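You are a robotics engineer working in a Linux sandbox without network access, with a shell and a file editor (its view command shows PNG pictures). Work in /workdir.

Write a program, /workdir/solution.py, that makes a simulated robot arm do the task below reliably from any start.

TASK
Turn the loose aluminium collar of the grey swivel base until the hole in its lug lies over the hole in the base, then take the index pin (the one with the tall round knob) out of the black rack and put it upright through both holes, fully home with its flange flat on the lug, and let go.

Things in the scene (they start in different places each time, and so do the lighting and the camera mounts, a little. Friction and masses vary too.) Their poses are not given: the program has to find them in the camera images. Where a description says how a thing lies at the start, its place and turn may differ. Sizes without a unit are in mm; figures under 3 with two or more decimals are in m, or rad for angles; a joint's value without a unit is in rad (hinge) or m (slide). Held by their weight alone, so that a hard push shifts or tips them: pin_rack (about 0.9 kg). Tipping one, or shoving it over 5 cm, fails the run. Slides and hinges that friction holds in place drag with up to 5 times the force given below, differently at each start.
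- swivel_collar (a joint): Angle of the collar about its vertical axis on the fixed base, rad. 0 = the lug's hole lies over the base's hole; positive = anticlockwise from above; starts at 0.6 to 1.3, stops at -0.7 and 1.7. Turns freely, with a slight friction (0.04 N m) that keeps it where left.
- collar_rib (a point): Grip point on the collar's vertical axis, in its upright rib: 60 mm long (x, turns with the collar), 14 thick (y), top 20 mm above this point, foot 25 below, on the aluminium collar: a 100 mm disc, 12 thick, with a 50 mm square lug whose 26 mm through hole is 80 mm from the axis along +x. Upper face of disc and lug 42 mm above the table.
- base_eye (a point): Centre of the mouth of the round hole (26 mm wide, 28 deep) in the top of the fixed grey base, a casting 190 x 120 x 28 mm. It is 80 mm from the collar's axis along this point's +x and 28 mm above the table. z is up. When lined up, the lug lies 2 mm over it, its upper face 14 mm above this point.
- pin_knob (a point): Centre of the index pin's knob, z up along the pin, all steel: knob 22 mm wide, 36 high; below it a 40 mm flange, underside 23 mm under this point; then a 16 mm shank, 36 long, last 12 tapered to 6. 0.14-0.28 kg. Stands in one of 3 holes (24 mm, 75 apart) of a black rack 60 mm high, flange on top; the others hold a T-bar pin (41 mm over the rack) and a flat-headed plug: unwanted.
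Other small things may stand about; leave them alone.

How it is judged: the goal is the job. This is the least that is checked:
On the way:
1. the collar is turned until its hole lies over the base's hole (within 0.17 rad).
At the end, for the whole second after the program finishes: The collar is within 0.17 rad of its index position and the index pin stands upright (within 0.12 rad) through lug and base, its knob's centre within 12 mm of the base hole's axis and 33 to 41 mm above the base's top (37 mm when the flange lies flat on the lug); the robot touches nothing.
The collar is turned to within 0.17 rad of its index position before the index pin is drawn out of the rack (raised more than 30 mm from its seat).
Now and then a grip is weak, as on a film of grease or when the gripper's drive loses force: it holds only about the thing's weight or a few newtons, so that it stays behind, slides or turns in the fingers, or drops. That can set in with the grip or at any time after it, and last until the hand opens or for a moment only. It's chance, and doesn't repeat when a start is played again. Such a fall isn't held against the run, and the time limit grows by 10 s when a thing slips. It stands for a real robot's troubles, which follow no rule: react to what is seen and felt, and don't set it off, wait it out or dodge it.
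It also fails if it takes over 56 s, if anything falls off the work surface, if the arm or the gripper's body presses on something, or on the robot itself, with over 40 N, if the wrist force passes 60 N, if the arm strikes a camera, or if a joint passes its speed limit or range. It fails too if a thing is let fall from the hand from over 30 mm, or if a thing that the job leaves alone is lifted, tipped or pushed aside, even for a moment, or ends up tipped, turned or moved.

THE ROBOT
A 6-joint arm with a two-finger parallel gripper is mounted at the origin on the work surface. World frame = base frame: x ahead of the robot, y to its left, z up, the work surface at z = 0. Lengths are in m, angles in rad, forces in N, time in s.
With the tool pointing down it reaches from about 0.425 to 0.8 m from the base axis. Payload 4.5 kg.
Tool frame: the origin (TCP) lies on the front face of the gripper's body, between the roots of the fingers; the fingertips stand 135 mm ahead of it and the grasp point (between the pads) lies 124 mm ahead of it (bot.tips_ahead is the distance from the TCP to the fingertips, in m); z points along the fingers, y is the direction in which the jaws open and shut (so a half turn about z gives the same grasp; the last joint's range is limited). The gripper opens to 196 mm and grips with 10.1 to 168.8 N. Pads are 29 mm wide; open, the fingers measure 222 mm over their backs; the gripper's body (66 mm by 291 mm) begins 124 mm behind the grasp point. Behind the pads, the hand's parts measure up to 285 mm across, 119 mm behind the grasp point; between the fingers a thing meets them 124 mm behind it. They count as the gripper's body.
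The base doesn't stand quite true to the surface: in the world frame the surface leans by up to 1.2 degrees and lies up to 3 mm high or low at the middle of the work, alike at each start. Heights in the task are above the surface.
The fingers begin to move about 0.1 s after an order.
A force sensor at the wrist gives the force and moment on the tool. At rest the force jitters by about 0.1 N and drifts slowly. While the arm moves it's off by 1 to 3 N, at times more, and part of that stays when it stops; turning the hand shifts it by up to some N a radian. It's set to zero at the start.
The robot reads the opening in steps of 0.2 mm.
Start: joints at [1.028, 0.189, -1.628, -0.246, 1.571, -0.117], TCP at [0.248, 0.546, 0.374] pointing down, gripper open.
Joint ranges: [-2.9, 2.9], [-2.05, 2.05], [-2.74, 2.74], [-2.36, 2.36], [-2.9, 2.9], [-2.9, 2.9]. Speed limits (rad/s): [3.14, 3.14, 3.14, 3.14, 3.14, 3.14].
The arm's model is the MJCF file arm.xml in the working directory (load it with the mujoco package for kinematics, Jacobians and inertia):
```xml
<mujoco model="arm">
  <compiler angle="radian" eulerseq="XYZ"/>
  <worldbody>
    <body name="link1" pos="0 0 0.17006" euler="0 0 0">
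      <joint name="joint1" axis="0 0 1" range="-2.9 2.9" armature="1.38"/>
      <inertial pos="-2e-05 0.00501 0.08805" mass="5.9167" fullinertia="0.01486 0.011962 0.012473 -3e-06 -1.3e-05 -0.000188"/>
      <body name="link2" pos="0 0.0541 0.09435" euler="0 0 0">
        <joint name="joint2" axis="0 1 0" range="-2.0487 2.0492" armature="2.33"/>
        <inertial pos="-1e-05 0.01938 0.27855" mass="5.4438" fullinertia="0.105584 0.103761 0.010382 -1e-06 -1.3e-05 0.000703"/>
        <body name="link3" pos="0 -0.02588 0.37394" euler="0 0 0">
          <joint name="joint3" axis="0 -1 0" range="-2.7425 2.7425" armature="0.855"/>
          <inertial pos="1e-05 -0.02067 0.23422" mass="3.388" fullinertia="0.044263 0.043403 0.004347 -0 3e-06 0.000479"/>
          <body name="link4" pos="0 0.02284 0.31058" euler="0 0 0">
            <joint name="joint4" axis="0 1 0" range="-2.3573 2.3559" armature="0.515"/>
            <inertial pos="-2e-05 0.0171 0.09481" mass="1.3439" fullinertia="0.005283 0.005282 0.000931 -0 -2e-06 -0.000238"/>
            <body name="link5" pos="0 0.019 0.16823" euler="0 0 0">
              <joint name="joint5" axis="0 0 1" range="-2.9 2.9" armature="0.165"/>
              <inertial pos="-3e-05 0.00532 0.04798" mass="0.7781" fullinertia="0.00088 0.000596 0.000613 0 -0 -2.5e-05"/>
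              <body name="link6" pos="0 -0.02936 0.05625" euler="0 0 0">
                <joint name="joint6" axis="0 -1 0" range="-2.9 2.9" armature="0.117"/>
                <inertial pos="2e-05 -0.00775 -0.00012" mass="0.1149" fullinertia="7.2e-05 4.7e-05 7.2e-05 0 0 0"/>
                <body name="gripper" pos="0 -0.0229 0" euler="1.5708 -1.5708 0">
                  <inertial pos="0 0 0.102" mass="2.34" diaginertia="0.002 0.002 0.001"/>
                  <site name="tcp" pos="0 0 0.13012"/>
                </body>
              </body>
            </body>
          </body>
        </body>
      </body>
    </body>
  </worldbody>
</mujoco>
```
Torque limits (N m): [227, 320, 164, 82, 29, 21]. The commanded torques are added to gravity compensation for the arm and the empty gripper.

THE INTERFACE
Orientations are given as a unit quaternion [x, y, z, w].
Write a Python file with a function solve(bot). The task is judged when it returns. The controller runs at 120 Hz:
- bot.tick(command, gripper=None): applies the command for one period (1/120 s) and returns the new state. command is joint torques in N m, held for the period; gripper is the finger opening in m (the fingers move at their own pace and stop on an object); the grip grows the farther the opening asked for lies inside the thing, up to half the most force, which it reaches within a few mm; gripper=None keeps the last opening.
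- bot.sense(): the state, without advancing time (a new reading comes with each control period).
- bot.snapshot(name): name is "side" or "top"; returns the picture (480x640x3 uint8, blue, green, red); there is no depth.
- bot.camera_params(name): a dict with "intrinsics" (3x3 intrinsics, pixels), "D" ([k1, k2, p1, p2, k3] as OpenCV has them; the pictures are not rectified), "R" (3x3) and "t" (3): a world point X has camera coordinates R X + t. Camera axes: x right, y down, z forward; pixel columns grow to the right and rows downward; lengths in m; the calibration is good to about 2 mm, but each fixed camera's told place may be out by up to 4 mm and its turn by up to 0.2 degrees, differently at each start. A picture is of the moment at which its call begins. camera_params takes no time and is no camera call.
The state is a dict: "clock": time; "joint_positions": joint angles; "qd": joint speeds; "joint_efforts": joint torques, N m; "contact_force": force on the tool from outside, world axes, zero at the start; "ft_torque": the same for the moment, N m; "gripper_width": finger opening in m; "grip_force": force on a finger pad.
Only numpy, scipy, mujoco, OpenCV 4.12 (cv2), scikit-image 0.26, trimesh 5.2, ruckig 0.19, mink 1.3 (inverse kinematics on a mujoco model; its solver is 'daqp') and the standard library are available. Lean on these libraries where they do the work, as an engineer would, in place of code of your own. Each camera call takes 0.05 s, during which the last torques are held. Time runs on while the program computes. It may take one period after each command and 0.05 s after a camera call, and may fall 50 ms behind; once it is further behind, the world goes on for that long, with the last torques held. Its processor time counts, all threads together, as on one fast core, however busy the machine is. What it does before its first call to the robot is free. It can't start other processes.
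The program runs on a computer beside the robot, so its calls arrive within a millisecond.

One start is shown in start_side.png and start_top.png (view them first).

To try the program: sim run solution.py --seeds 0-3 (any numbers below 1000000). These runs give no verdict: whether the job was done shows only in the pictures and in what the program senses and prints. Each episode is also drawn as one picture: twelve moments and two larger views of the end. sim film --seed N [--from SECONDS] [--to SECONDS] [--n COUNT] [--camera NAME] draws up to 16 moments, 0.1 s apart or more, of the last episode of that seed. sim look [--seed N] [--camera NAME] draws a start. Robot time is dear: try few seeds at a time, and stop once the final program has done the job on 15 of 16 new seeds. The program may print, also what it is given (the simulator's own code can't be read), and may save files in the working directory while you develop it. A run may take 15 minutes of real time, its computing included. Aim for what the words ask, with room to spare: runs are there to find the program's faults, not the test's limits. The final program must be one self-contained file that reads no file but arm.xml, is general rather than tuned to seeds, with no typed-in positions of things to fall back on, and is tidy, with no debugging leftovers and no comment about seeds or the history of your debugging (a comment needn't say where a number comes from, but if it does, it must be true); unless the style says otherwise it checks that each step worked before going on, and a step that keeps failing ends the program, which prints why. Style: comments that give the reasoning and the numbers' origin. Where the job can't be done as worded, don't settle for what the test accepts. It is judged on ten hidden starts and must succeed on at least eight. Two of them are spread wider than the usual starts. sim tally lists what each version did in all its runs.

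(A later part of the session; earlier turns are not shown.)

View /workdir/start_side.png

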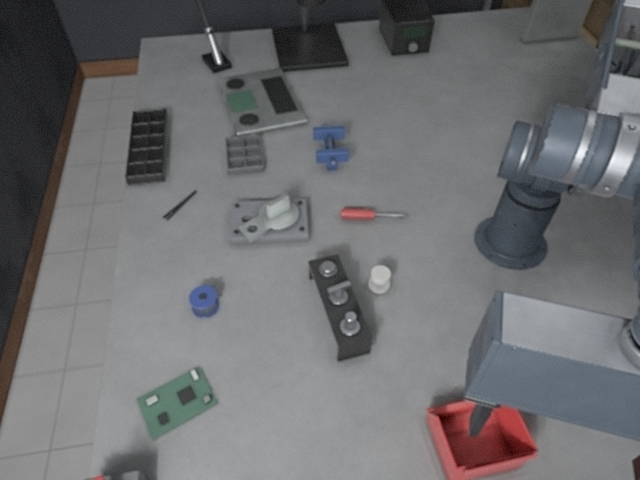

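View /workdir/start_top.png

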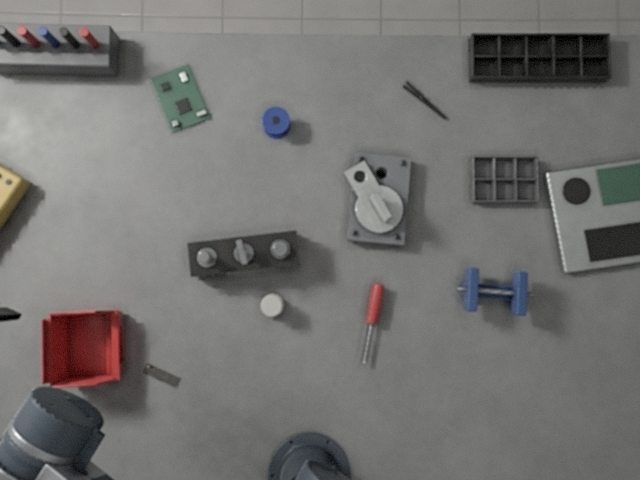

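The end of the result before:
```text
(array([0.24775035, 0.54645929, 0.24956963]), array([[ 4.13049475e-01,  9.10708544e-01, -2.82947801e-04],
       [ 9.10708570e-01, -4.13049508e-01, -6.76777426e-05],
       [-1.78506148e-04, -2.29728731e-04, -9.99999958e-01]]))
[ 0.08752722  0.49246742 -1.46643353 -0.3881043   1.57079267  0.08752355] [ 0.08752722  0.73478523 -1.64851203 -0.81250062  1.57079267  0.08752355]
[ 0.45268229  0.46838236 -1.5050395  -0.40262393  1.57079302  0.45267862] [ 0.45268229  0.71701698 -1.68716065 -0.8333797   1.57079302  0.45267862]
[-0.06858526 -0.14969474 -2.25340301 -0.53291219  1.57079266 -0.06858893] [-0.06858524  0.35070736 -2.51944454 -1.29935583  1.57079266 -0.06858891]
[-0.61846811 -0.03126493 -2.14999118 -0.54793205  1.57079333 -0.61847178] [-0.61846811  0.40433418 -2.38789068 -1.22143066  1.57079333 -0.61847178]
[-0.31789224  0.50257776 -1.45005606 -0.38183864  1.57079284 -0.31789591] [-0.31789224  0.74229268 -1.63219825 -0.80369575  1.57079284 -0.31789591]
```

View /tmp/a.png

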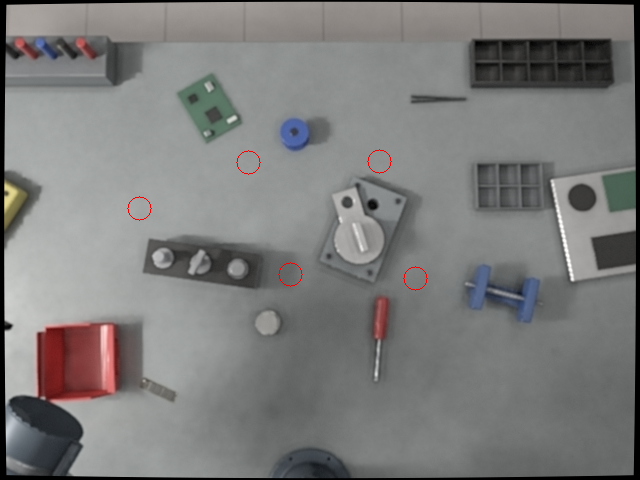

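```bash
cd /workdir; sim run probe.py --seeds 0; python -c "import matplotlib" ; python - <<'E'
import numpy as np
np.set_printoptions(precision=2,suppress=True,linewidth=220)
L=np.load('data/log.npy')
print(np.unique(np.diff(L[:,0]).round(4),return_counts=True))
for r in L[:1000:14]: print('%.2f'%r[0],(r[1:7]-r[7:13])*1e3,r[19:25],r[25:28],(r[28]*1e3).round(1),(r[30:33]-r[33:36])*1e3,r[32].round(3))
E
```

```text
seed 0: ran (22.42 s)
  peaks (forces smoothed over 0.04 s; joint_speed as a share of its limit): {'wrist_N': 8.2, 'joint_speed': 0.41}
  printed:
    (array([0.24760537, 0.54607813, 0.24893961]), array([[ 4.13020542e-01,  9.10721335e-01, -8.26209448e-04],
           [ 9.10720345e-01, -4.13021323e-01, -1.35642010e-03],
           [-1.57656285e-03, -1.92216388e-04, -9.99998739e-01]]))
    [ 0.68003398  0.13004589 -0.00129103] [ 0.09  0.74 -1.65 -0.81  1.57  0.09]
    [ 0.58004741  0.3599706  -0.00242599] [ 0.45  0.72 -1.69 -0.84  1.57  0.45]
    [ 4.40051888e-01  4.00963373e-02 -1.55004833e-04] [-0.07  0.35 -2.52 -1.29  1.57 -0.07]
    [ 0.43005622 -0.21995979  0.00143651] [-0.62  0.39 -2.39 -1.21  1.57 -0.62]
    [ 6.80056726e-01 -1.49970774e-01  4.01280900e-04] [-0.32  0.74 -1.63 -0.8   1.57 -0.32]
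seed 0 drawn, picture: /workdir/pics/film_21_0.png
1 run
(array([0.01, 0.01]), array([1689,  845]))
0.00 [0. 0. 0. 0. 0. 0.] [-0.24  0.09  0.16 -0.01 -0.    0.  ] [0. 0. 0.] 196.4 [0. 0. 0.] 0.249
0.12 [-0.7   1.11  0.82 -0.65 -0.07  1.07] [-10.94  10.06   2.37  -1.2   -0.7    0.35] [-3.61  0.88  0.81] 195.8 [ 0.66  0.24 -0.09] 0.249
0.23 [-0.44  1.01  1.14 -0.82 -0.1   2.16] [-13.98   9.69   2.76  -1.39  -0.91   0.4 ] [-5.11  1.6   0.08] 176.0 [0.63 0.43 0.17] 0.246
0.35 [-0.3   0.51  0.52 -0.35 -0.07  1.01] [-15.61   8.83   3.15  -1.49  -1.06   0.4 ] [-3.46  4.61  1.49] 150.5 [0.36 0.13 0.05] 0.241
0.47 [-0.18  0.22  0.31 -0.2   0.11  0.42] [-11.83   4.43   3.9   -1.7   -0.77   0.36] [-0.77  3.21  0.1 ] 124.6 [0.19 0.08 0.07] 0.233
0.58 [-0.14  0.15  0.22 -0.18  0.2   0.1 ] [-6.64  3.41  2.54 -1.22 -0.41  0.31] [ 0.02  1.7  -0.9 ] 98.8 [0.13 0.07 0.06] 0.222
0.70 [-0.05  0.11  0.16 -0.11  0.21  0.03] [-6.59  3.45  2.34 -1.08 -0.39  0.31] [1.94 1.18 0.06] 72.9 [0.07 0.07 0.04] 0.21
0.82 [ 0.05  0.07  0.1  -0.07  0.21  0.04] [-4.05  3.16  2.17 -1.04 -0.21  0.3 ] [ 2.3  -0.24  0.53] 47.0 [0.01 0.11 0.02] 0.198
0.93 [ 0.14  0.03  0.07 -0.05  0.28 -0.01] [ 6.01 -0.32  1.98 -0.88  0.45  0.23] [ 5.41 -5.08 -2.14] 21.2 [-0.01  0.18  0.03] 0.186
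1.05 [ 0.1   0.02  0.01 -0.02  0.29 -0.1 ] [ 7.94 -0.51  2.78 -1.12  0.64  0.22] [ 4.65 -5.77 -0.41] 11.0 [-0.02  0.15 -0.  ] 0.177
1.17 [ 0.14 -0.01 -0.08  0.02  0.28 -0.08] [ 8.81 -1.01  3.28 -1.33  0.71  0.2 ] [ 4.59 -6.96 -1.24] 10.1 [-0.07  0.18 -0.04] 0.172
1.28 [ 0.11 -0.09 -0.14  0.01  0.19 -0.11] [ 2.02  2.43  2.79 -1.28  0.32  0.25] [ 2.67 -4.17 -0.53] 9.9 [-0.07  0.13 -0.01] 0.17
1.40 [ 0.13 -0.17 -0.77 -0.3   0.2  -0.13] [-2.05  9.85 -4.3  -1.34  0.1   0.27] [ 1.78 -1.73  0.97] 9.9 [-0.24  0.13 -0.21] 0.17
1.52 [ 0.18 -0.5  -2.06 -1.22  0.21 -0.1 ] [-1.84 14.25 -7.27 -1.54  0.16  0.26] [ 2.44 -1.54  2.12] 9.9 [-0.49  0.14 -0.43] 0.162
1.63 [ 0.2  -0.2  -1.01 -0.95  0.21 -0.1 ] [-1.38 10.5  -3.8  -1.8   0.2   0.25] [ 2.45 -2.06  2.19] 9.9 [-0.17  0.19 -0.15] 0.141
1.75 [ 0.15  0.   -0.51 -0.68  0.19 -0.11] [-1.11  7.5  -1.64 -1.39  0.23  0.26] [ 2.21 -1.53 -0.49] 9.9 [-0.05  0.16 -0.1 ] 0.112
1.87 [ 0.15  0.05 -0.22 -0.36  0.2  -0.06] [-0.85  5.17 -0.39 -1.81  0.27  0.25] [ 2.7  -2.16 -0.03] 9.9 [-0.03  0.16 -0.06] 0.083
1.98 [ 0.16  0.06 -0.02 -0.12  0.22 -0.12] [-0.07 -0.3   1.72 -1.56  0.34  0.24] [ 2.28 -2.37 -1.49] 9.9 [-0.02  0.18 -0.03] 0.054
2.10 [ 0.16  0.06  0.11  0.07  0.19 -0.08] [ 0.22 -3.52  1.58 -0.93  0.36  0.25] [ 1.99 -2.05 -2.37] 9.9 [-0.01  0.17 -0.01] 0.033
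2.22 [ 0.16  0.06 -0.    0.32  0.15 -0.08] [ 0.46  0.64 -0.52 -0.68  0.34  0.23] [ 1.7  -2.14 -1.37] 9.9 [-0.14  0.14 -0.11] 0.025
2.33 [ 0.18 -0.09  0.05  0.4  -0.08 -0.09] [ 0.76  4.58 -1.31 -1.02  0.32  0.23] [ 2.13 -1.75 -0.28] 9.9 [-0.1   0.09 -0.  ] 0.025
2.45 [ 0.15 -0.11  0.05  0.41 -0.1  -0.1 ] [ 0.96  5.33 -1.91 -0.8   0.36  0.22] [ 2.04 -1.89 -0.16] 9.9 [-0.09  0.07  0.01] 0.025
2.57 [ 0.12 -0.05  0.02  0.04 -0.1  -0.1 ] [ 1.42  4.71 -1.31 -1.22  0.38  0.21] [ 2.3  -2.09 -0.16] 9.9 [-0.    0.05  0.03] 0.024
2.68 [ 0.15  0.   -0.03 -0.07 -0.12 -0.12] [ 1.7   6.05 -2.42 -0.77  0.36  0.21] [ 2.11 -2.09 -0.19] 9.9 [-0.01  0.07  0.  ] 0.022
2.80 [ 0.12  0.03  0.06 -0.03 -0.21 -0.09] [ 1.08  6.03 -2.28 -0.77  0.29  0.2 ] [ 2.38 -2.03 -0.13] 9.9 [0.02 0.02 0.01] 0.021
2.92 [ 0.18  0.02  0.05 -0.04 -0.22 -0.07] [ 2.06  5.81 -1.6  -1.07  0.33  0.2 ] [ 2.55 -2.02 -0.19] 9.9 [0.01 0.06 0.02] 0.019
3.03 [ 0.14 -0.01  0.01 -0.01 -0.25 -0.09] [ 2.14  5.53 -2.07 -0.94  0.29  0.19] [ 2.24 -2.25 -0.25] 9.9 [-0.    0.02  0.01] 0.017
3.15 [ 0.06  0.01  0.02 -0.01 -0.25 -0.08] [ 2.12  5.86 -2.03 -0.89  0.28  0.19] [ 2.57 -2.01 -0.36] 9.9 [ 0.01 -0.03  0.01] 0.015
3.27 [ 0.03  0.01 -0.    0.02 -0.24 -0.08] [ 2.21  7.4  -3.04 -0.51  0.25  0.18] [ 2.27 -2.17  0.1 ] 9.9 [-0.01 -0.05 -0.01] 0.014
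3.38 [ 0.05 -0.01 -0.01 -0.01 -0.19 -0.09] [ 2.34  6.1  -2.41 -0.77  0.25  0.17] [ 2.27 -2.11 -0.12] 9.9 [-0.   -0.02  0.  ] 0.012
3.50 [ 0.02  0.    0.01 -0.01 -0.25 -0.1 ] [ 2.2   6.46 -2.51 -0.75  0.2   0.17] [ 2.18 -1.83  0.24] 9.9 [ 0.01 -0.06  0.  ] 0.01
3.62 [-0.03 -1.62  0.68  3.11 -0.27 -0.1 ] [  2.5  -18.48   5.26   1.45   0.17   0.16] [ 1.87 -2.03 -3.44] 9.9 [-0.17 -0.12  0.72] 0.011
3.73 [-0.01 -1.69  1.09  4.16 -0.23 -0.08] [  2.24 -14.1    4.02   2.11   0.13   0.17] [ 2.01 -2.06 -2.55] 9.9 [-0.28 -0.1   0.71] 0.023
3.85 [-0.02 -0.74  0.54  2.19 -0.26 -0.07] [ 1.67 -5.88  1.81  2.11  0.09  0.14] [ 2.6  -2.22 -0.41] 9.9 [-0.22 -0.11  0.27] 0.047
3.97 [-0.   -0.37  0.3   1.1  -0.26 -0.08] [ 1.82 -4.1   1.6   1.88  0.06  0.15] [ 2.   -2.07 -0.49] 9.9 [-0.11 -0.09  0.15] 0.076
4.08 [-0.01 -0.09  0.24  0.46 -0.24 -0.09] [ 1.75 -4.29  2.1   1.68  0.02  0.14] [ 2.42 -2.82 -0.07] 9.9 [-0.   -0.08  0.08] 0.106
4.20 [ 0.    0.03  0.1   0.14 -0.26 -0.07] [ 2.02 -1.01  0.26  1.6   0.03  0.13] [ 2.64 -2.62  1.16] 9.9 [ 0.01 -0.08 -0.  ] 0.135
4.32 [-0.02  0.1   0.05 -0.14 -0.26 -0.09] [ 1.62  3.1  -2.89  1.11 -0.03  0.13] [ 2.19 -1.94  2.38] 9.9 [ 0.06 -0.09 -0.01] 0.158
4.43 [-0.04  0.09  0.01 -0.41 -0.23 -0.11] [ 1.27  1.5  -2.34  0.79 -0.06  0.12] [ 1.96 -1.89  2.01] 9.9 [ 0.13 -0.09  0.03] 0.169
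4.55 [ 0.06  0.   -0.16 -0.51 -0.23 -0.  ] [ 5.39 -6.6   1.87  0.82  0.16  0.27] [ 2.78 -2.98  0.1 ] 9.9 [ 0.09 -0.02  0.03] 0.17
4.67 [ 0.27 -0.19 -1.31 -0.99 -0.13  1.4 ] [15.72 -6.15 -2.86  0.98  0.78  0.69] [ 3.43 -7.64 -0.76] 9.9 [-0.27  0.12 -0.32] 0.17
4.78 [ 0.1  -0.31 -2.16 -2.81 -0.14  0.92] [15.99 -6.68 -2.99 -0.96  0.77  0.7 ] [ 3.82 -7.47 -0.49] 9.9 [-0.04  0.02 -0.26] 0.17
4.90 [ 0.11 -0.08 -1.25 -2.71 -0.21  0.69] [ 7.93 -5.29 -3.38 -0.51  0.24  0.52] [ 4.43 -4.09  0.35] 9.9 [0.29 0.08 0.02] 0.17
5.02 [ 0.07 -0.03 -0.54 -1.21 -0.31  0.46] [-1.48 -4.9  -2.71 -0.63 -0.38  0.25] [ 3.06 -0.47 -0.27] 9.9 [0.14 0.   0.02] 0.17
5.13 [ 0.09 -0.03 -0.2  -0.52 -0.38  0.06] [-8.64 -3.9  -2.41 -0.65 -0.86  0.02] [-1.39  1.92 -1.51] 9.9 [ 0.09 -0.02  0.04] 0.17
5.25 [-0.02 -0.01 -0.05 -0.24 -0.33 -0.33] [-7.77 -2.97 -2.77 -0.53 -0.83  0.  ] [-0.28  0.79 -0.11] 9.9 [ 0.1  -0.08  0.04] 0.17
5.37 [-0.05  0.02  0.07  0.08 -0.26 -0.36] [ 1.73 -4.75 -2.   -0.75 -0.26  0.25] [ 2.04 -1.6  -0.15] 9.9 [ 0.06 -0.1   0.  ] 0.17
5.48 [-0.14  1.6   0.78 -0.63 -0.27 -0.41] [ 1.36 14.96 -6.43 -1.72 -0.28  0.26] [ 1.93 -2.08  2.77] 9.9 [ 0.42  0.01 -0.55] 0.168
5.60 [-0.14  1.74  1.03 -0.87 -0.24 -0.37] [ 1.55 14.98 -7.2  -1.45 -0.31  0.25] [ 1.77 -2.11  2.58] 9.9 [ 0.56  0.09 -0.46] 0.156
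5.72 [-0.12  0.81  0.44 -0.74 -0.22 -0.4 ] [ 1.2   8.17 -2.77 -1.33 -0.33  0.22] [ 2.66 -2.89  1.05] 9.9 [ 0.36  0.01 -0.17] 0.131
5.83 [-0.14  0.48  0.12 -0.5  -0.18 -0.41] [ 0.76  7.5  -2.02 -1.3  -0.35  0.19] [ 2.47 -2.61 -0.24] 9.9 [ 0.19 -0.07 -0.16] 0.102
5.95 [-0.15  0.28  0.07 -0.22  0.01 -0.39] [ 0.53  8.22 -2.37 -1.11 -0.35  0.16] [ 3.13 -2.09  0.58] 9.9 [ 0.1  -0.06 -0.11] 0.073
6.07 [-0.14  0.1   0.08 -0.    0.09 -0.41] [ 0.55 -0.66  0.11 -0.22 -0.38  0.13] [ 1.89 -1.68 -2.17] 9.9 [ 0.05 -0.05 -0.03] 0.045
6.18 [-0.11  0.1   0.11  0.21  0.15 -0.39] [ 0.39 -1.35 -0.59 -0.04 -0.34  0.12] [ 1.98 -2.17 -1.79] 9.9 [-0.01 -0.04 -0.06] 0.029
6.30 [-0.11  0.04  0.1   0.42  0.16 -0.41] [ 0.3   5.36 -1.97 -0.57 -0.3   0.08] [ 2.03 -2.2  -0.48] 9.9 [-0.06 -0.06 -0.07] 0.025
6.42 [-0.14 -0.11  0.09  0.48  0.13 -0.38] [-0.39  5.67 -1.99 -0.77 -0.36  0.06] [ 2.25 -1.99 -0.18] 9.9 [-0.04 -0.08  0.  ] 0.025
6.53 [-0.15 -0.12  0.08  0.42  0.14 -0.41] [-0.8   7.32 -2.3  -0.89 -0.35  0.03] [ 2.22 -2.11 -0.01] 9.9 [-0.02 -0.07  0.02] 0.025
6.65 [-0.13 -0.01 -0.04 -0.11  0.13 -0.35] [-0.78  6.16 -2.09 -0.94 -0.35  0.02] [ 2.26 -2.13 -0.1 ] 9.9 [ 0.04 -0.03  0.01] 0.024
6.77 [-0.14 -0.01 -0.03 -0.09  0.14 -0.38] [-1.16  5.76 -1.86 -0.95 -0.36 -0.01] [ 2.09 -2.15 -0.2 ] 9.9 [ 0.04 -0.04  0.01] 0.022
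6.88 [-0.13  0.05 -0.03 -0.03  0.11 -0.37] [-1.41  5.45 -1.8  -0.96 -0.36 -0.04] [ 2.21 -1.9   0.09] 9.9 [ 0.02 -0.06 -0.04] 0.02
7.00 [-0.18 -0.01 -0.02  0.02  0.13 -0.41] [-2.17  5.96 -1.96 -0.89 -0.38 -0.07] [ 2.11 -1.78  0.04] 9.9 [ 0.03 -0.07 -0.01] 0.018
7.12 [-0.15 -0.03  0.02 -0.02  0.15 -0.42] [-2.09  5.05 -1.29 -1.21 -0.35 -0.09] [ 2.12 -1.81  0.11] 9.9 [ 0.06 -0.04  0.04] 0.017
7.23 [-0.16  0.02 -0.04 -0.04  0.21 -0.38] [-1.91  5.08 -1.32 -1.22 -0.29 -0.11] [ 2.3  -1.7  -0.03] 9.9 [ 0.02 -0.04 -0.02] 0.015
7.35 [-0.1  -0.01  0.    0.01  0.17 -0.41] [-2.52  4.87 -1.31 -1.2  -0.35 -0.14] [ 2.55 -2.09  0.19] 9.9 [ 0.01 -0.01  0.01] 0.013
7.47 [-0.04  0.01 -0.03  0.    0.18 -0.4 ] [-2.35  6.4  -2.61 -0.68 -0.32 -0.16] [ 2.08 -2.26 -0.04] 9.9 [-0.03  0.02 -0.02] 0.011
7.58 [-0.05 -0.    0.02  0.    0.21 -0.38] [-2.55  5.8  -2.09 -0.86 -0.29 -0.18] [ 2.6  -2.06 -0.08] 9.9 [-0.    0.03  0.01] 0.01
7.70 [-0.06 -0.56  0.22  1.33  0.2  -0.41] [-2.24 -7.53  1.33  0.63 -0.27 -0.21] [ 2.51 -1.77  0.53] 9.9 [-0.14 -0.04  0.17] 0.009
7.82 [-0.02 -2.01  1.3   4.75  0.2  -0.4 ] [ -1.97 -16.11   5.05   1.82  -0.23  -0.24] [ 2.47 -1.62 -2.73] 9.9 [-0.25 -0.07  0.87] 0.017
7.93 [-0.01 -0.98  0.65  2.64  0.23 -0.41] [ -2.01 -10.48   3.93   1.7   -0.21  -0.27] [ 2.14 -0.84 -0.96] 9.9 [-0.25 -0.05  0.36] 0.038
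8.05 [-0.04 -0.49  0.27  1.34  0.22 -0.41] [-2.03 -5.75  2.68  1.48 -0.2  -0.28] [ 2.   -1.6  -0.82] 9.9 [-0.17 -0.04  0.16] 0.067
8.17 [-0.02 -0.18  0.25  0.64  0.2  -0.39] [-2.27 -5.99  3.08  1.34 -0.19 -0.31] [ 1.4  -2.12  0.05] 9.9 [-0.06  0.02  0.09] 0.096
8.28 [-0.02 -0.02  0.16  0.26  0.23 -0.23] [-2.19 -5.42  2.92  1.48 -0.15 -0.28] [ 2.71 -1.93 -0.3 ] 9.9 [-0.03  0.05  0.03] 0.125
Traceback (most recent call last):
  File "<string>", line 1, in <module>
    import matplotlib
ModuleNotFoundError: No module named 'matplotlib'
```

```bash
cd /workdir; python - <<'E'
import numpy as np
P=np.array([(0.68,.13,-1.29),(.58,.36,-2.426),(.44,.04,-.155),(.43,-.22,1.437),(.68,-.15,.401)])
A=np.c_[np.ones(5),P[:,:2]];c=np.linalg.lstsq(A,P[:,2],rcond=None)[0];print(c,A@c-P[:,2])
E
cat > solution.py <<'E'
"""Turn the swivel's collar to its index position and lock it with the index pin.

The job is a loop of "look, then do what is still missing". Every look is taken from the start
pose, where the arm hides nothing from either camera. So a collar that lagged in a weak grip, or a
pin that stayed behind or fell, is simply seen at the next look and dealt with.

Lengths are in m, angles in rad and forces in N, except in the edge models, which are written in mm.
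Sizes come from the task description unless a comment says otherwise.
"""
from collections import namedtuple
from itertools import permutations

import cv2
import mujoco
import numpy as np
import ruckig
from scipy import ndimage, optimize
from scipy.spatial.transform import Rotation

MM = 1e-3
DT = 1 / 120
UP = np.array([0.0, 0.0, 1.0])

# Swivel and rack. Heights are above the table.
EYE_RADIUS = 80 * MM       # collar's axis to either hole
LUG_TOP = 42 * MM
RIB_THICKNESS = 14 * MM
RACK_TOP = 60 * MM

# Index pin. Distances along it are from the knob's centre.
KNOB_WIDTH = 22 * MM
FLANGE_BELOW = 23 * MM     # to the flange's underside
SHANK_LENGTH = 36 * MM
TIP_BELOW = FLANGE_BELOW + SHANK_LENGTH

# Hand.
GRASP_AHEAD = 124 * MM     # TCP to grasp point
TIPS_AHEAD = 11.2 * MM     # grasp point to fingertips
PAD_WIDTH = 29 * MM
JAW_GAP = 12 * MM          # room on each side of a part: the cameras may be out by about 8 mm
SQUEEZE = 10 * MM          # the grip reaches its full force within a few mm of overlap

# Height of the grasp point for travel. The tallest things on the way are the pins in the rack
# (101 mm); a carried pin hangs 57 mm below it, or 30 mm more if it has slid to the end of its knob.
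TRAVEL_HEIGHT = 200 * MM

# The holes leave the shank 5 mm of play; 0.03 rad at 80 mm uses half of it.
COLLAR_TOLERANCE = 0.03

Pin = namedtuple("Pin", "centre axis")   # knob's centre; unit vector from the tip towards the knob


class JobFailed(Exception):
    """The job can't go on; the message says why."""


class StepFailed(Exception):
    """A step went wrong in a way that a fresh look and another try may put right."""


def table_z(x, y):
    """Height of the table, the same at each start: a plane through five touches by the fingertips."""
    return 0.0011 - 0.0024 * x - 0.0061 * y


def on_table(xy, height):
    return np.array([xy[0], xy[1], table_z(xy[0], xy[1]) + height])


def heading(yaw):
    return np.array([np.cos(yaw), np.sin(yaw)])


def rot_z(yaw):
    c, s = np.cos(yaw), np.sin(yaw)
    return np.array([[c, -s, 0.0], [s, c, 0.0], [0.0, 0.0, 1.0]])


def wrap(angle):
    return (angle + np.pi) % (2 * np.pi) - np.pi


def unit(vector):
    return vector / np.linalg.norm(vector)


# ------------------------------------------------------------------------------------------------
# Vision. The parts are grey on grey and their tints vary, so they are found by their outlines.
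# ------------------------------------------------------------------------------------------------

class Camera:
    """A fixed camera with its latest picture, which can be read at world points."""

    def __init__(self, bot, name):
        self.bot, self.name = bot, name
        params = bot.camera_params(name)
        self.K, self.D, self.R, self.t = (np.array(params[k], float) for k in ("intrinsics", "D", "R", "t"))
        self.picture = self.grey = None

    def expose(self):
        """Average three frames against noise. The logarithm makes contrast independent of the light."""
        mean = np.mean([self.bot.snapshot(self.name) for _ in range(3)], axis=0, dtype=np.float32)
        self.picture = np.log(cv2.undistort(mean, self.K, self.D) + 15)
        self.grey = self.picture.mean(axis=2)

    def shift(self, offset):
        """Correct the told place: whatever was seen at (x, y) is now seen at (x, y) + offset."""
        self.t = self.t - self.R[:, :2] @ offset

    def project(self, points):
        rays = (points @ self.R.T + self.t) @ self.K.T
        return rays[..., :2] / rays[..., 2:]

    def sample(self, points, image=None):
        pixels = self.project(points)
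        return ndimage.map_coordinates(self.grey if image is None else image,
                                       [pixels[..., 1], pixels[..., 0]], order=1, mode="nearest")

    def match(self, edges, xy, yaw=0.0, reach=1.5 * MM):
        """Support (-1 to 1) for an edge model standing on the table at xy, turned by yaw.

        Contrast is read `reach` to either side of each edge (a pixel is about 2 mm). It saturates
        at about 10 %, so that a whole faint outline counts for more than a few strong edges.
        """
        turn = rot_z(yaw).T
        points, normals = edges[:, :3] @ turn + on_table(xy, 0), edges[:, 3:6] @ turn
        inner, outer = self.sample(np.array([points - reach * normals, points + reach * normals]))
        contrast = np.where(edges[:, 6] == EITHER, abs(inner - outer), (inner - outer) * edges[:, 6])
        return np.mean(contrast / (abs(contrast) + 0.1))


# An edge model has a row per edge point: place, outward normal, and how the inside looks.
BRIGHT, DARK, EITHER = 1, -1, 0


def arc(x, y, z, radius, inside, count, start=0.0, stop=2 * np.pi):
    angles = start + (np.arange(count) + 0.5) / count * (stop - start)
    normals = np.c_[np.cos(angles), np.sin(angles), np.zeros(count)]
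    return np.c_[([x, y, z] + radius * normals) * MM, normals, np.full(count, inside)]


def polyline(corners, z, inside, spacing):
    """Straight edges through corners given anticlockwise."""
    rows = []
    for a, b in zip(np.array(corners[:-1], float), np.array(corners[1:], float)):
        count = max(round(np.linalg.norm(b - a) / spacing), 1)
        dx, dy = unit(b - a)
        rows += [[*(a + (i + 0.5) / count * (b - a)) * MM, z * MM, dy, -dx, 0, inside] for i in range(count)]
    return np.array(rows)


def rectangle(x0, x1, half_width, z, inside, spacing):
    w = half_width
    return polyline([(x0, -w), (x1, -w), (x1, w), (x0, w), (x0, -w)], z, inside, spacing)


# Measured in rectified pictures: the base's ends and bolts, the rack's outline, the unwanted heads.
COLLAR = np.vstack([arc(0, 0, 42, 50, BRIGHT, 50, 0.55, 2 * np.pi - 0.55),
                    polyline([(46, -25), (105, -25), (105, 25), (46, 25)], 42, BRIGHT, 6),
                    arc(80, 0, 42, 13, DARK, 20)])
BASE = np.vstack([rectangle(-70, 120, 60, 28, EITHER, 10), arc(80, 0, 28, 13, DARK, 24)]
                 + [arc(x, y, 31, 5, DARK, 8) for x in (-55, 105) for y in (-45, 45)])
RACK_SLOTS = (-75, 0, 75)
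RACK = np.vstack([rectangle(-110, 110, 33, 60, DARK, 10)] + [arc(x, 0, 63, 20, BRIGHT, 20) for x in RACK_SLOTS])
RACKED_FLANGE = arc(0, 0, 63, 20, BRIGHT, 32)
KNOB_HEAD = arc(0, 0, 101, 11, BRIGHT, 24)
T_BAR_HEAD = rectangle(-26, 26, 6, 96, BRIGHT, 4)
PLUG_HEAD = arc(0, 0, 73, 15, BRIGHT, 24)

# The part of the table that is searched: the arm's reach with a margin, in cells of about a pixel.
CELL = 2 * MM
GRID_X, GRID_Y = np.meshgrid(np.arange(0.2, 0.9, CELL), np.arange(-0.56, 0.56, CELL), indexing="ij")


def grid_at(height):
    return np.dstack([GRID_X, GRID_Y, table_z(GRID_X, GRID_Y) + height])


def maximise(score, start, steps):
    """Climb to the nearest maximum; `steps` gives each parameter's scale. Returns (place, score)."""
    start, steps, n = np.array(start, float), np.array(steps, float), len(start)
    result = optimize.minimize(lambda u: -score(start + u * steps), np.zeros(n), method="Nelder-Mead",
                               options={"initial_simplex": np.vstack([np.zeros(n), np.eye(n)]),
                                        "xatol": 0.05, "fatol": 1e-3})
    return start + result.x * steps, -result.fun


def find_discs(camera, height, radius, count):
    """Centres of the likeliest bright discs: where the gradients on a ring all point inwards."""
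    plan = cv2.GaussianBlur(camera.sample(grid_at(height)), (0, 0), 0.7)
    gx, gy = np.gradient(plan)
    size = np.hypot(gx, gy) + 0.01
    n = int(radius / CELL) + 3
    u, v = np.mgrid[-n:n + 1, -n:n + 1] * CELL
    rho = np.hypot(u, v) + 1e-9
    ring = np.exp(-0.5 * ((rho - radius) / (1.5 * MM)) ** 2) / rho
    votes = -cv2.filter2D(gx / size, -1, ring * u) - cv2.filter2D(gy / size, -1, ring * v)
    peaks = np.flatnonzero(votes == ndimage.maximum_filter(votes, 11))
    peaks = peaks[np.argsort(-votes.flat[peaks])[:count]]
    return np.c_[GRID_X.flat[peaks], GRID_Y.flat[peaks]]


def best_yaw(camera, edges, xy):
    """(score, yaw) of a coarse sweep through a full turn."""
    return max((camera.match(edges, xy, yaw, 3 * MM), yaw) for yaw in np.arange(-np.pi, np.pi, 0.05))


def find_swivel(top):
    """The collar's axis (x, y), the base's yaw and the collar's yaw."""
    guesses = []
    for xy in find_discs(top, LUG_TOP, 50 * MM, 4):
        (base_score, base_yaw), (collar_score, collar_yaw) = best_yaw(top, BASE, xy), best_yaw(top, COLLAR, xy)
        guesses.append((base_score + collar_score, *xy, base_yaw, collar_yaw))
    pose, score = maximise(lambda p: (top.match(BASE, p[:2], p[2]) + top.match(COLLAR, p[:2], p[3])) / 2,
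                           max(guesses)[1:], [2 * MM, 2 * MM, 0.02, 0.02])
    if score < 0.4:   # in sample pictures the swivel scores about 0.6, other things up to about 0.3
        raise JobFailed("the swivel base is not to be seen")
    return pose[:2], pose[2], pose[3]


def find_rack(top):
    """The rack's centre (x, y) and yaw, from any two flanges that are one or two slots apart."""
    discs = find_discs(top, 63 * MM, 20 * MM, 14)
    guesses = []
    for a, b in permutations(discs, 2):
        slots = np.linalg.norm(b - a) / (75 * MM)
        if min(abs(slots - 1), abs(slots - 2)) < 0.16:
            centre, yaw = a if slots < 1.5 else (a + b) / 2, np.arctan2(*(b - a)[::-1])
            guesses.append((top.match(RACK, centre, yaw, 3 * MM), *centre, yaw))
    if guesses:
        pose, score = maximise(lambda p: top.match(RACK, p[:2], p[2]), max(guesses)[1:], [2 * MM, 2 * MM, 0.02])
        if score > 0.3:   # in sample pictures the rack scores 0.45 or more
            return pose[:2], pose[2]
    raise JobFailed("the pin rack is not to be seen")


def offset_seen(camera, edges, xy, yaw):
    """How far from xy this camera sees a model. Two cameras' errors can add up to some 14 mm."""
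    def score(offset):
        return camera.match(edges, xy + offset, yaw)
    span = np.arange(-14, 15, 2) * MM
    return maximise(score, max(((x, y) for x in span for y in span), key=score), [MM, MM])[0]


def find_flange(top, xy):
    """Centre and score of the flange in the slot near xy; a pin has 4 mm of play in its slot."""
    return maximise(lambda p: top.match(RACKED_FLANGE, p), xy, [MM, MM])


def find_index_slot(top, side, rack_xy, rack_yaw):
    """Place of the index pin: the three heads are dealt out to the three slots as they fit best."""
    def fit(head, xy, yaw=0.0):
        return top.match(head, xy, yaw) + side.match(head, xy, yaw)

    slots = [find_flange(top, rack_xy + x * MM * heading(rack_yaw))[0] for x in RACK_SLOTS]
    knob = [fit(KNOB_HEAD, xy) for xy in slots]
    plug = [fit(PLUG_HEAD, xy) for xy in slots]
    t_bar = [max(fit(T_BAR_HEAD, xy, yaw) for yaw in np.arange(0, np.pi, 0.1)) for xy in slots]
    order = max(permutations(range(3)), key=lambda o: knob[o[0]] + plug[o[1]] + t_bar[o[2]])
    return slots[order[0]]


#LOOSE


# ------------------------------------------------------------------------------------------------
# The arm
# ------------------------------------------------------------------------------------------------

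def profile(distance, speed, acceleration):
    """Fraction of a jerk-limited move that is done after each control period."""
    if distance < 1e-6:
        return []
    goal, trajectory = ruckig.InputParameter(1), ruckig.Trajectory(1)
    goal.target_position = [distance]
    goal.max_velocity, goal.max_acceleration, goal.max_jerk = [speed], [acceleration], [8 * acceleration]
    ruckig.Ruckig(1).calculate(goal, trajectory)
    times = np.linspace(0, trajectory.duration, int(trajectory.duration / DT) + 2)[1:]
    return [trajectory.at_time(t)[0][0] / distance for t in times]


def hand_down(yaw):
    """Tool frame pointing down, with its x along yaw and the jaws across it."""
    return rot_z(yaw) @ np.diag([1.0, -1.0, -1.0])


class Arm:
    """Computed-torque control. A pose is the grasp point's place and the tool's rotation matrix."""

    BANDWIDTH = 30.0     # rad/s, well under the 120 Hz loop; the hand tracks to about 1 mm
    GIVE = 1.5 * MM      # m/s per N: against the servo's stiffness (some kN/m) it settles in 0.1-0.2 s

    def __init__(self, bot):
        self.model = mujoco.MjModel.from_xml_path("arm.xml")
        self.model.opt.gravity[:] = 0   # the robot compensates gravity itself
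        self.data = mujoco.MjData(self.model)
        self.bot = bot
        self.opening = None
        self.holding = False
        self.resume()
        self.home = self.q.copy()

    def resume(self):
        """Take up control wherever the arm now stands."""
        self.state = self.bot.sense()
        self.q, self.qd = np.array(self.state["joint_positions"]), np.zeros(6)
        self.integral = np.zeros(6)
        self.force = self.force_zero = np.array(self.state["contact_force"])

    def rest(self):
        """Leave the arm to gravity compensation and joint friction while the program computes."""
        self.bot.tick(np.zeros(6), self.opening)

    def forward(self, q):
        self.data.qpos[:] = q
        mujoco.mj_kinematics(self.model, self.data)
        rotation = self.data.site("tcp").xmat.reshape(3, 3).copy()
        return self.data.site("tcp").xpos + GRASP_AHEAD * rotation[:, 2], rotation

    def inverse(self, place, rotation, q):
        """Joint angles for a pose by Newton steps from q, or None if it is out of reach or range."""
        jacobian = np.zeros((6, 6))
        for _ in range(40):
            p, r = self.forward(q)
            error = np.r_[place - p, Rotation.from_matrix(rotation @ r.T).as_rotvec()]
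            if abs(error).max() < 1e-7:
                return q if np.all(abs(q) < self.model.jnt_range[:, 1] - 0.03) else None
            mujoco.mj_comPos(self.model, self.data)
            mujoco.mj_jac(self.model, self.data, jacobian[:3], jacobian[3:], p, self.model.body("gripper").id)
            change = np.linalg.solve(jacobian.T @ jacobian + 1e-6 * np.eye(6), jacobian.T @ error)
            q = q + change * min(1.0, 0.4 / abs(change).max())
        return None

    @property
    def target(self):
        return self.forward(self.q)

    @property
    def place(self):
        return self.forward(self.state["joint_positions"])[0]

    @property
    def width(self):
        return self.state["gripper_width"]

    @property
    def load(self):
        return self.force - self.force_zero

    def step(self, q):
        """One control period towards q. The integral term takes up joint friction and the payload."""
        qd = (q - self.q) / DT
        error = self.q - self.state["joint_positions"]
        self.integral += error * DT
        w = self.BANDWIDTH
        self.data.qpos[:], self.data.qvel[:] = self.state["joint_positions"], self.qd
        self.data.qacc[:] = (np.clip((qd - self.qd) / DT, -6, 6) + w * w * (error + 5 * self.integral)
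                             + 1.6 * w * ((qd + self.qd) / 2 - self.state["qd"]))
        mujoco.mj_inverse(self.model, self.data)
        self.q, self.qd = q, qd
        self.state = self.bot.tick(self.data.qfrc_inverse.copy(), self.opening)
        self.force = self.force + 0.4 * (self.state["contact_force"] - self.force)

    def step_to(self, place, rotation):
        q = self.inverse(place, rotation, self.q)
        if q is None:
            raise JobFailed("the hand's path leaves the arm's reach")
        self.step(q)

    def wait(self, seconds):
        for _ in range(round(seconds / DT)):
            self.step(self.q)

    def tare(self):
        """The sensor keeps an offset of some N from each move, so it is zeroed before it is used."""
        self.wait(0.15)
        self.force_zero = self.force

    def give(self):
        """Sideways step that relieves the load on the hand, with a 1 N dead band for sensor error."""
        load = self.load * [1, 1, 0]
        size = np.linalg.norm(load)
        return load / max(size, 1.0) * np.clip(size - 1.0, 0, 20) * self.GIVE * DT

    def travel(self, q, speed=1.3, acceleration=3.5):
        """Joint-space move through free air, at well under half the joints' speed limit."""
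        start = self.q
        for done in profile(abs(q - start).max(), speed, acceleration):
            self.step(start + done * (q - start))

    def line(self, goal, speed, stop_force=np.inf, compliant=False):
        """Straight move. Stops and returns True once a load of stop_force opposes it."""
        start, rotation = self.target
        drift = np.zeros(3)
        for done in profile(np.linalg.norm(goal - start), speed, 1.2):
            if compliant:
                drift += self.give()
            self.step_to(start + done * (goal - start) + drift, rotation)
            if -self.load @ unit(goal - start) > stop_force:
                return True
        return False

    def rise(self):
        """Straight up to travel height."""
        place = self.target[0]
        self.line(np.r_[place[:2], max(place[2], TRAVEL_HEIGHT)], 0.3)

    def twist(self, angle):
        """Turn the hand about the vertical, letting whatever it holds lead it sideways."""
        place, rotation = self.target
        for done in [*profile(abs(angle), 0.9, 2.5), *[1.0] * 30]:   # then 0.25 s to settle
            place = place + self.give()
            self.step_to(place, rot_z(done * angle) @ rotation)

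    def grip(self, thickness):
        """Close slowly, the hand moving over to centre itself on the part instead of shoving it."""
        self.tare()
        place, rotation = self.target
        closing = np.arange(self.opening, thickness - SQUEEZE, -40 * MM * DT)
        for self.opening in [*closing, *[closing[-1]] * 40]:   # the fingers lag by 0.1 s; then settle
            place = place + self.give()
            self.step_to(place, rotation)

    def open(self, opening):
        """Set the opening and wait for the fingers to get there."""
        self.opening = opening
        for _ in range(round(1.5 / DT)):
            if abs(self.width - opening) < 2 * MM:
                return
            self.step(self.q)


# ------------------------------------------------------------------------------------------------
# The job
# ------------------------------------------------------------------------------------------------

class Job:
    def __init__(self, bot):
        self.arm = Arm(bot)
        self.top, self.side = Camera(bot, "top"), Camera(bot, "side")
        self.top.expose()
        self.side.expose()
        self.axis, self.base_yaw, self.collar_yaw = find_swivel(self.top)
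        self.rack, self.rack_yaw = find_rack(self.top)
        self.side.shift(-offset_seen(self.side, RACK, self.rack, self.rack_yaw))
        self.slot = find_index_slot(self.top, self.side, self.rack, self.rack_yaw)
        self.pin = Pin(on_table(self.slot, RACK_TOP + FLANGE_BELOW), UP)
        self.arm.resume()

    @property
    def collar_angle(self):
        return wrap(self.collar_yaw - self.base_yaw)

    @property
    def seat(self):
        """Where the knob's centre belongs: between the two holes, should they be a little apart."""
        return on_table(self.axis + EYE_RADIUS * heading(self.base_yaw + self.collar_angle / 2),
                        LUG_TOP + FLANGE_BELOW)

    def look(self):
        arm = self.arm
        arm.rise()
        arm.travel(arm.home)
        arm.wait(0.1)
        arm.rest()
        self.top.expose()
        self.side.expose()
        coarse = best_yaw(self.top, COLLAR, self.axis)[1]
        (self.collar_yaw,), _ = maximise(lambda p: self.top.match(COLLAR, self.axis, p[0]), [coarse], [0.02])
        arm.resume()

    def hover(self, place, rotations, opening):
        """Travel to above a place, taking whichever rotation asks least of the joints."""
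        arm = self.arm
        options = [arm.inverse(np.r_[place[:2], TRAVEL_HEIGHT], r, arm.home) for r in rotations]
        q = min((q for q in options if q is not None), key=lambda q: abs(q[5]), default=None)
        if q is None:
            raise JobFailed("out of reach")
        arm.opening = opening
        arm.travel(q)
        arm.open(opening)

    def descend(self, place, clear):
        """Lower the open hand to a grasp: fast until `clear` above it, then feeling its way."""
        arm = self.arm
        arm.line(place + clear * UP, 0.3)
        arm.tare()
        if arm.line(place, 0.05, stop_force=8.0):
            raise StepFailed("the fingers met something on the way to the grasp")

    def turn_collar(self):
        """Grip the rib and turn it to the base's yaw."""
        arm, angle = self.arm, self.collar_angle
        opening = RIB_THICKNESS + 2 * JAW_GAP
        place = on_table(self.axis, LUG_TOP + TIPS_AHEAD + 15 * MM)   # the top 30 mm of the rib
        self.hover(place, [hand_down(self.collar_yaw), hand_down(self.collar_yaw + np.pi)], opening)
        self.descend(place, 38 * MM)
        arm.grip(RIB_THICKNESS)
        planes = [self.rib_plane()]
        arm.twist(-angle)
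        planes.append(self.rib_plane())
        arm.open(opening)
        self.calibrate([plane for plane in planes if plane])

    def rib_plane(self):
        """(normal, point) of the plane between the pads, if they lie flat on the rib."""
        if abs(self.arm.width - RIB_THICKNESS) < 1.5 * MM:
            return self.arm.target[1][:2, 1], self.arm.place[:2]
        return None

    def calibrate(self, planes):
        """Correct the cameras by touch: the collar's axis lies in each plane felt at the rib.

        Least squares, trusting a plane (about 0.5 mm) eight times as much as the camera (4 mm).
        """
        rows = np.vstack([np.eye(2) / 8] + [normal for normal, _ in planes])
        gaps = [0, 0] + [normal @ (point - self.axis) for normal, point in planes]
        error = np.linalg.lstsq(rows, gaps, rcond=None)[0]
        self.top.shift(error)
        self.side.shift(error)
        self.axis, self.rack, self.slot = self.axis + error, self.rack + error, self.slot + error

    def place_pin(self):
        arm = self.arm
        pin = Pin(on_table(self.slot, RACK_TOP + FLANGE_BELOW), UP)
        opening = KNOB_WIDTH + 2 * JAW_GAP
        place = pin.centre - 2 * MM * UP
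        self.hover(place, [hand_down(self.base_yaw)], opening)
        self.descend(place, 38 * MM)
        arm.grip(KNOB_WIDTH)
        arm.line(arm.target[0] + 40 * MM * UP, 0.08, compliant=True)
        arm.rise()
        seat = self.seat - 2 * MM * UP
        arm.travel(arm.inverse(np.r_[seat[:2], TRAVEL_HEIGHT], arm.target[1], arm.q), 1.0, 2.0)
        arm.line(seat + 70 * MM * UP, 0.2)
        arm.tare()
        hit = arm.line(seat - 4 * MM * UP, 0.03, stop_force=7.0, compliant=True)
        print(hit, arm.place - seat, arm.width)
        arm.open(opening)


def solve(bot):
    job = Job(bot)
    job.turn_collar()
    job.look()
    print(job.collar_angle)
    job.place_pin()
    job.look()
E
cat > dev/off.py <<'E'
import sys,pickle,time;sys.path.insert(0,'.')
import numpy as np
import solution as S
from solution import *
np.set_printoptions(precision=3,suppress=True,linewidth=200)
class Bot:
    def __init__(s,d):s.d=d;s.i=0
    def camera_params(s,n):return s.d['cam'][n]
    def snapshot(s,n):s.i+=1;return s.d['im'][n][s.i%len(s.d['im'][n])]
    def sense(s):return s.d['s']
if __name__=='__main__':
  for s in range(20):
    t=time.process_time();j=Job(Bot(pickle.load(open(f'data/s{s}.pkl','rb'))));t=time.process_time()-t
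    top,side=j.top,j.side
    fit=lambda h,xy,yaw=0:top.match(h,xy,yaw)+side.match(h,xy,yaw)
    slots = [find_flange(top, j.rack + x * MM * heading(j.rack_yaw))[0] for x in RACK_SLOTS]
    k=np.array([fit(KNOB_HEAD, xy) for xy in slots]);p=np.array([fit(PLUG_HEAD, xy) for xy in slots]);b=np.array([max(fit(T_BAR_HEAD, xy, yaw) for yaw in np.arange(0, np.pi, 0.1)) for xy in slots])
    sc=sorted([(k[o[0]]+p[o[1]]+b[o[2]],o) for o in permutations(range(3))])[::-1]
    print(s,round(t,2),k,p,b,sc[0][1],round(sc[0][0]-next(x[0] for x in sc if x[1][0]!=sc[0][1][0]),2),offset_seen(side,np.vstack([COLLAR]),j.axis,j.collar_yaw)*1e3,j.slot,np.linalg.norm(j.slot).round(3))
E
python dev/off.py
cat > dev/log_tail.py <<'E'

import pickle,time
LOG=[];REC={'looks':[]}
_step=Arm.step
def step(self,q):
    _step(self,q);s=self.state
    LOG.append(np.r_[s['clock'],self.target[0],self.place,self.load,self.width,s['grip_force'],self.opening or 0,s['ft_torque']])
Arm.step=step
_cal=Job.calibrate
def cal(self,planes):
    a=self.axis;_cal(self,planes);print('cal',len(planes),((self.axis-a)*1e3).round(1))
Job.calibrate=cal
class Rec:
    def __init__(s,b):s.b=b
    def __getattr__(s,n):return getattr(s.b,n)
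    def snapshot(s,n):
        im=s.b.snapshot(n);REC['looks'].append((n,im));return im
_solve=solve
def solve(bot):
    try:_solve(Rec(bot))
    finally:
        REC.update(log=np.array(LOG),cam={n:bot.camera_params(n) for n in('top','side')},s=bot.sense())
        f=f'data/run_{time.time_ns()}.pkl';pickle.dump(REC,open(f,'wb'));print(f)
E
cat solution.py dev/log_tail.py > trial.py
```

```text
[ 1.17010909 -2.46241045 -6.02607552] [ 2.28016537e-03 -1.47615894e-03  6.05471261e-04  9.21116731e-06
 -1.41868885e-03]
0 0.21 [ 1.393  0.72  -0.031] [-0.202 -0.16   1.354] [0.529 1.427 0.353] (0, 2, 1) 1.57 [1.909 4.916] [0.471 0.293] 0.555
1 0.2 [0.982 0.283 0.599] [-0.082  1.331 -0.159] [0.495 0.38  1.48 ] (0, 1, 2) 1.37 [-0.565  5.974] [0.427 0.231] 0.485
2 0.18 [0.038 1.302 0.631] [ 1.34  -0.098  0.041] [0.317 0.524 1.266] (1, 0, 2) 1.41 [1.673 4.38 ] [0.627 0.219] 0.664
3 0.17 [0.473 0.484 1.233] [ 0.099  1.279 -0.135] [1.454 0.417 0.553] (2, 1, 0) 1.66 [-0.601  2.274] [0.429 0.24 ] 0.491
4 0.18 [0.57  1.366 0.194] [-0.023 -0.123  1.271] [1.386 0.537 0.343] (1, 2, 0) 1.64 [3.652 5.232] [0.548 0.3  ] 0.625
5 0.18 [1.188 0.595 0.199] [-0.028  0.054  1.377] [0.432 1.363 0.329] (0, 2, 1) 1.52 [3.061 3.581] [0.446 0.258] 0.515
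6 0.17 [0.455 1.403 0.065] [ 0.021 -0.15   1.352] [1.478 0.552 0.398] (1, 2, 0) 1.87 [-0.925  5.176] [0.518 0.32 ] 0.608
7 0.18 [0.809 0.31  1.136] [ 0.087  1.303 -0.13 ] [1.473 0.375 0.52 ] (2, 1, 0) 1.28 [1.002 3.046] [0.469 0.135] 0.488
8 0.23 [0.701 0.383 1.351] [-0.028  1.246 -0.055] [1.293 0.384 0.457] (2, 1, 0) 1.49 [0.9   1.597] [0.568 0.198] 0.602
9 0.17 [0.246 0.579 1.386] [ 1.124  0.317 -0.092] [0.332 0.927 0.402] (2, 0, 1) 1.33 [5.598 6.562] [0.589 0.367] 0.694
10 0.17 [1.239 0.224 0.61 ] [0.067 1.178 0.492] [0.403 0.277 0.929] (0, 1, 2) 1.15 [3.778 5.573] [0.685 0.216] 0.718
11 0.17 [0.386 0.652 1.353] [ 1.155  0.269 -0.211] [0.388 1.243 0.487] (2, 0, 1) 1.46 [0.957 3.715] [0.369 0.415] 0.555
12 0.17 [1.363 0.62  0.419] [-0.133 -0.06   1.223] [0.46  1.311 0.297] (0, 2, 1) 1.59 [2.318 1.369] [0.479 0.254] 0.542
13 0.17 [-0.046  1.21   0.514] [ 1.243 -0.113  0.003] [0.295 0.548 1.377] (1, 0, 2) 1.52 [1.442 5.086] [0.46  0.204] 0.503
14 0.17 [0.759 0.287 0.765] [-0.017  1.214  0.103] [1.447 0.422 0.399] (2, 1, 0) 1.05 [2.116 2.82 ] [0.413 0.099] 0.425
15 0.17 [0.456 0.347 0.956] [ 0.056  1.165 -0.059] [1.213 0.346 0.478] (2, 1, 0) 1.24 [2.945 5.443] [0.563 0.099] 0.572
16 0.17 [1.277 0.436 0.365] [-0.105  0.247  1.144] [0.494 1.048 0.344] (0, 2, 1) 1.4 [4.685 4.049] [0.633 0.202] 0.665
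17 0.17 [0.483 0.186 1.353] [-0.242  1.335  0.025] [1.171 0.334 0.396] (2, 1, 0) 1.64 [0.404 2.037] [0.581 0.267] 0.639
18 0.17 [1.106 0.388 0.757] [-0.034  1.295  0.071] [0.556 0.415 1.394] (0, 1, 2) 1.19 [2.453 3.519] [0.526 0.125] 0.541
19 0.17 [0.332 0.333 1.385] [-0.053  1.261 -0.118] [1.359 0.374 0.573] (2, 1, 0) 1.84 [0.277 2.009] [0.495 0.324] 0.592
```

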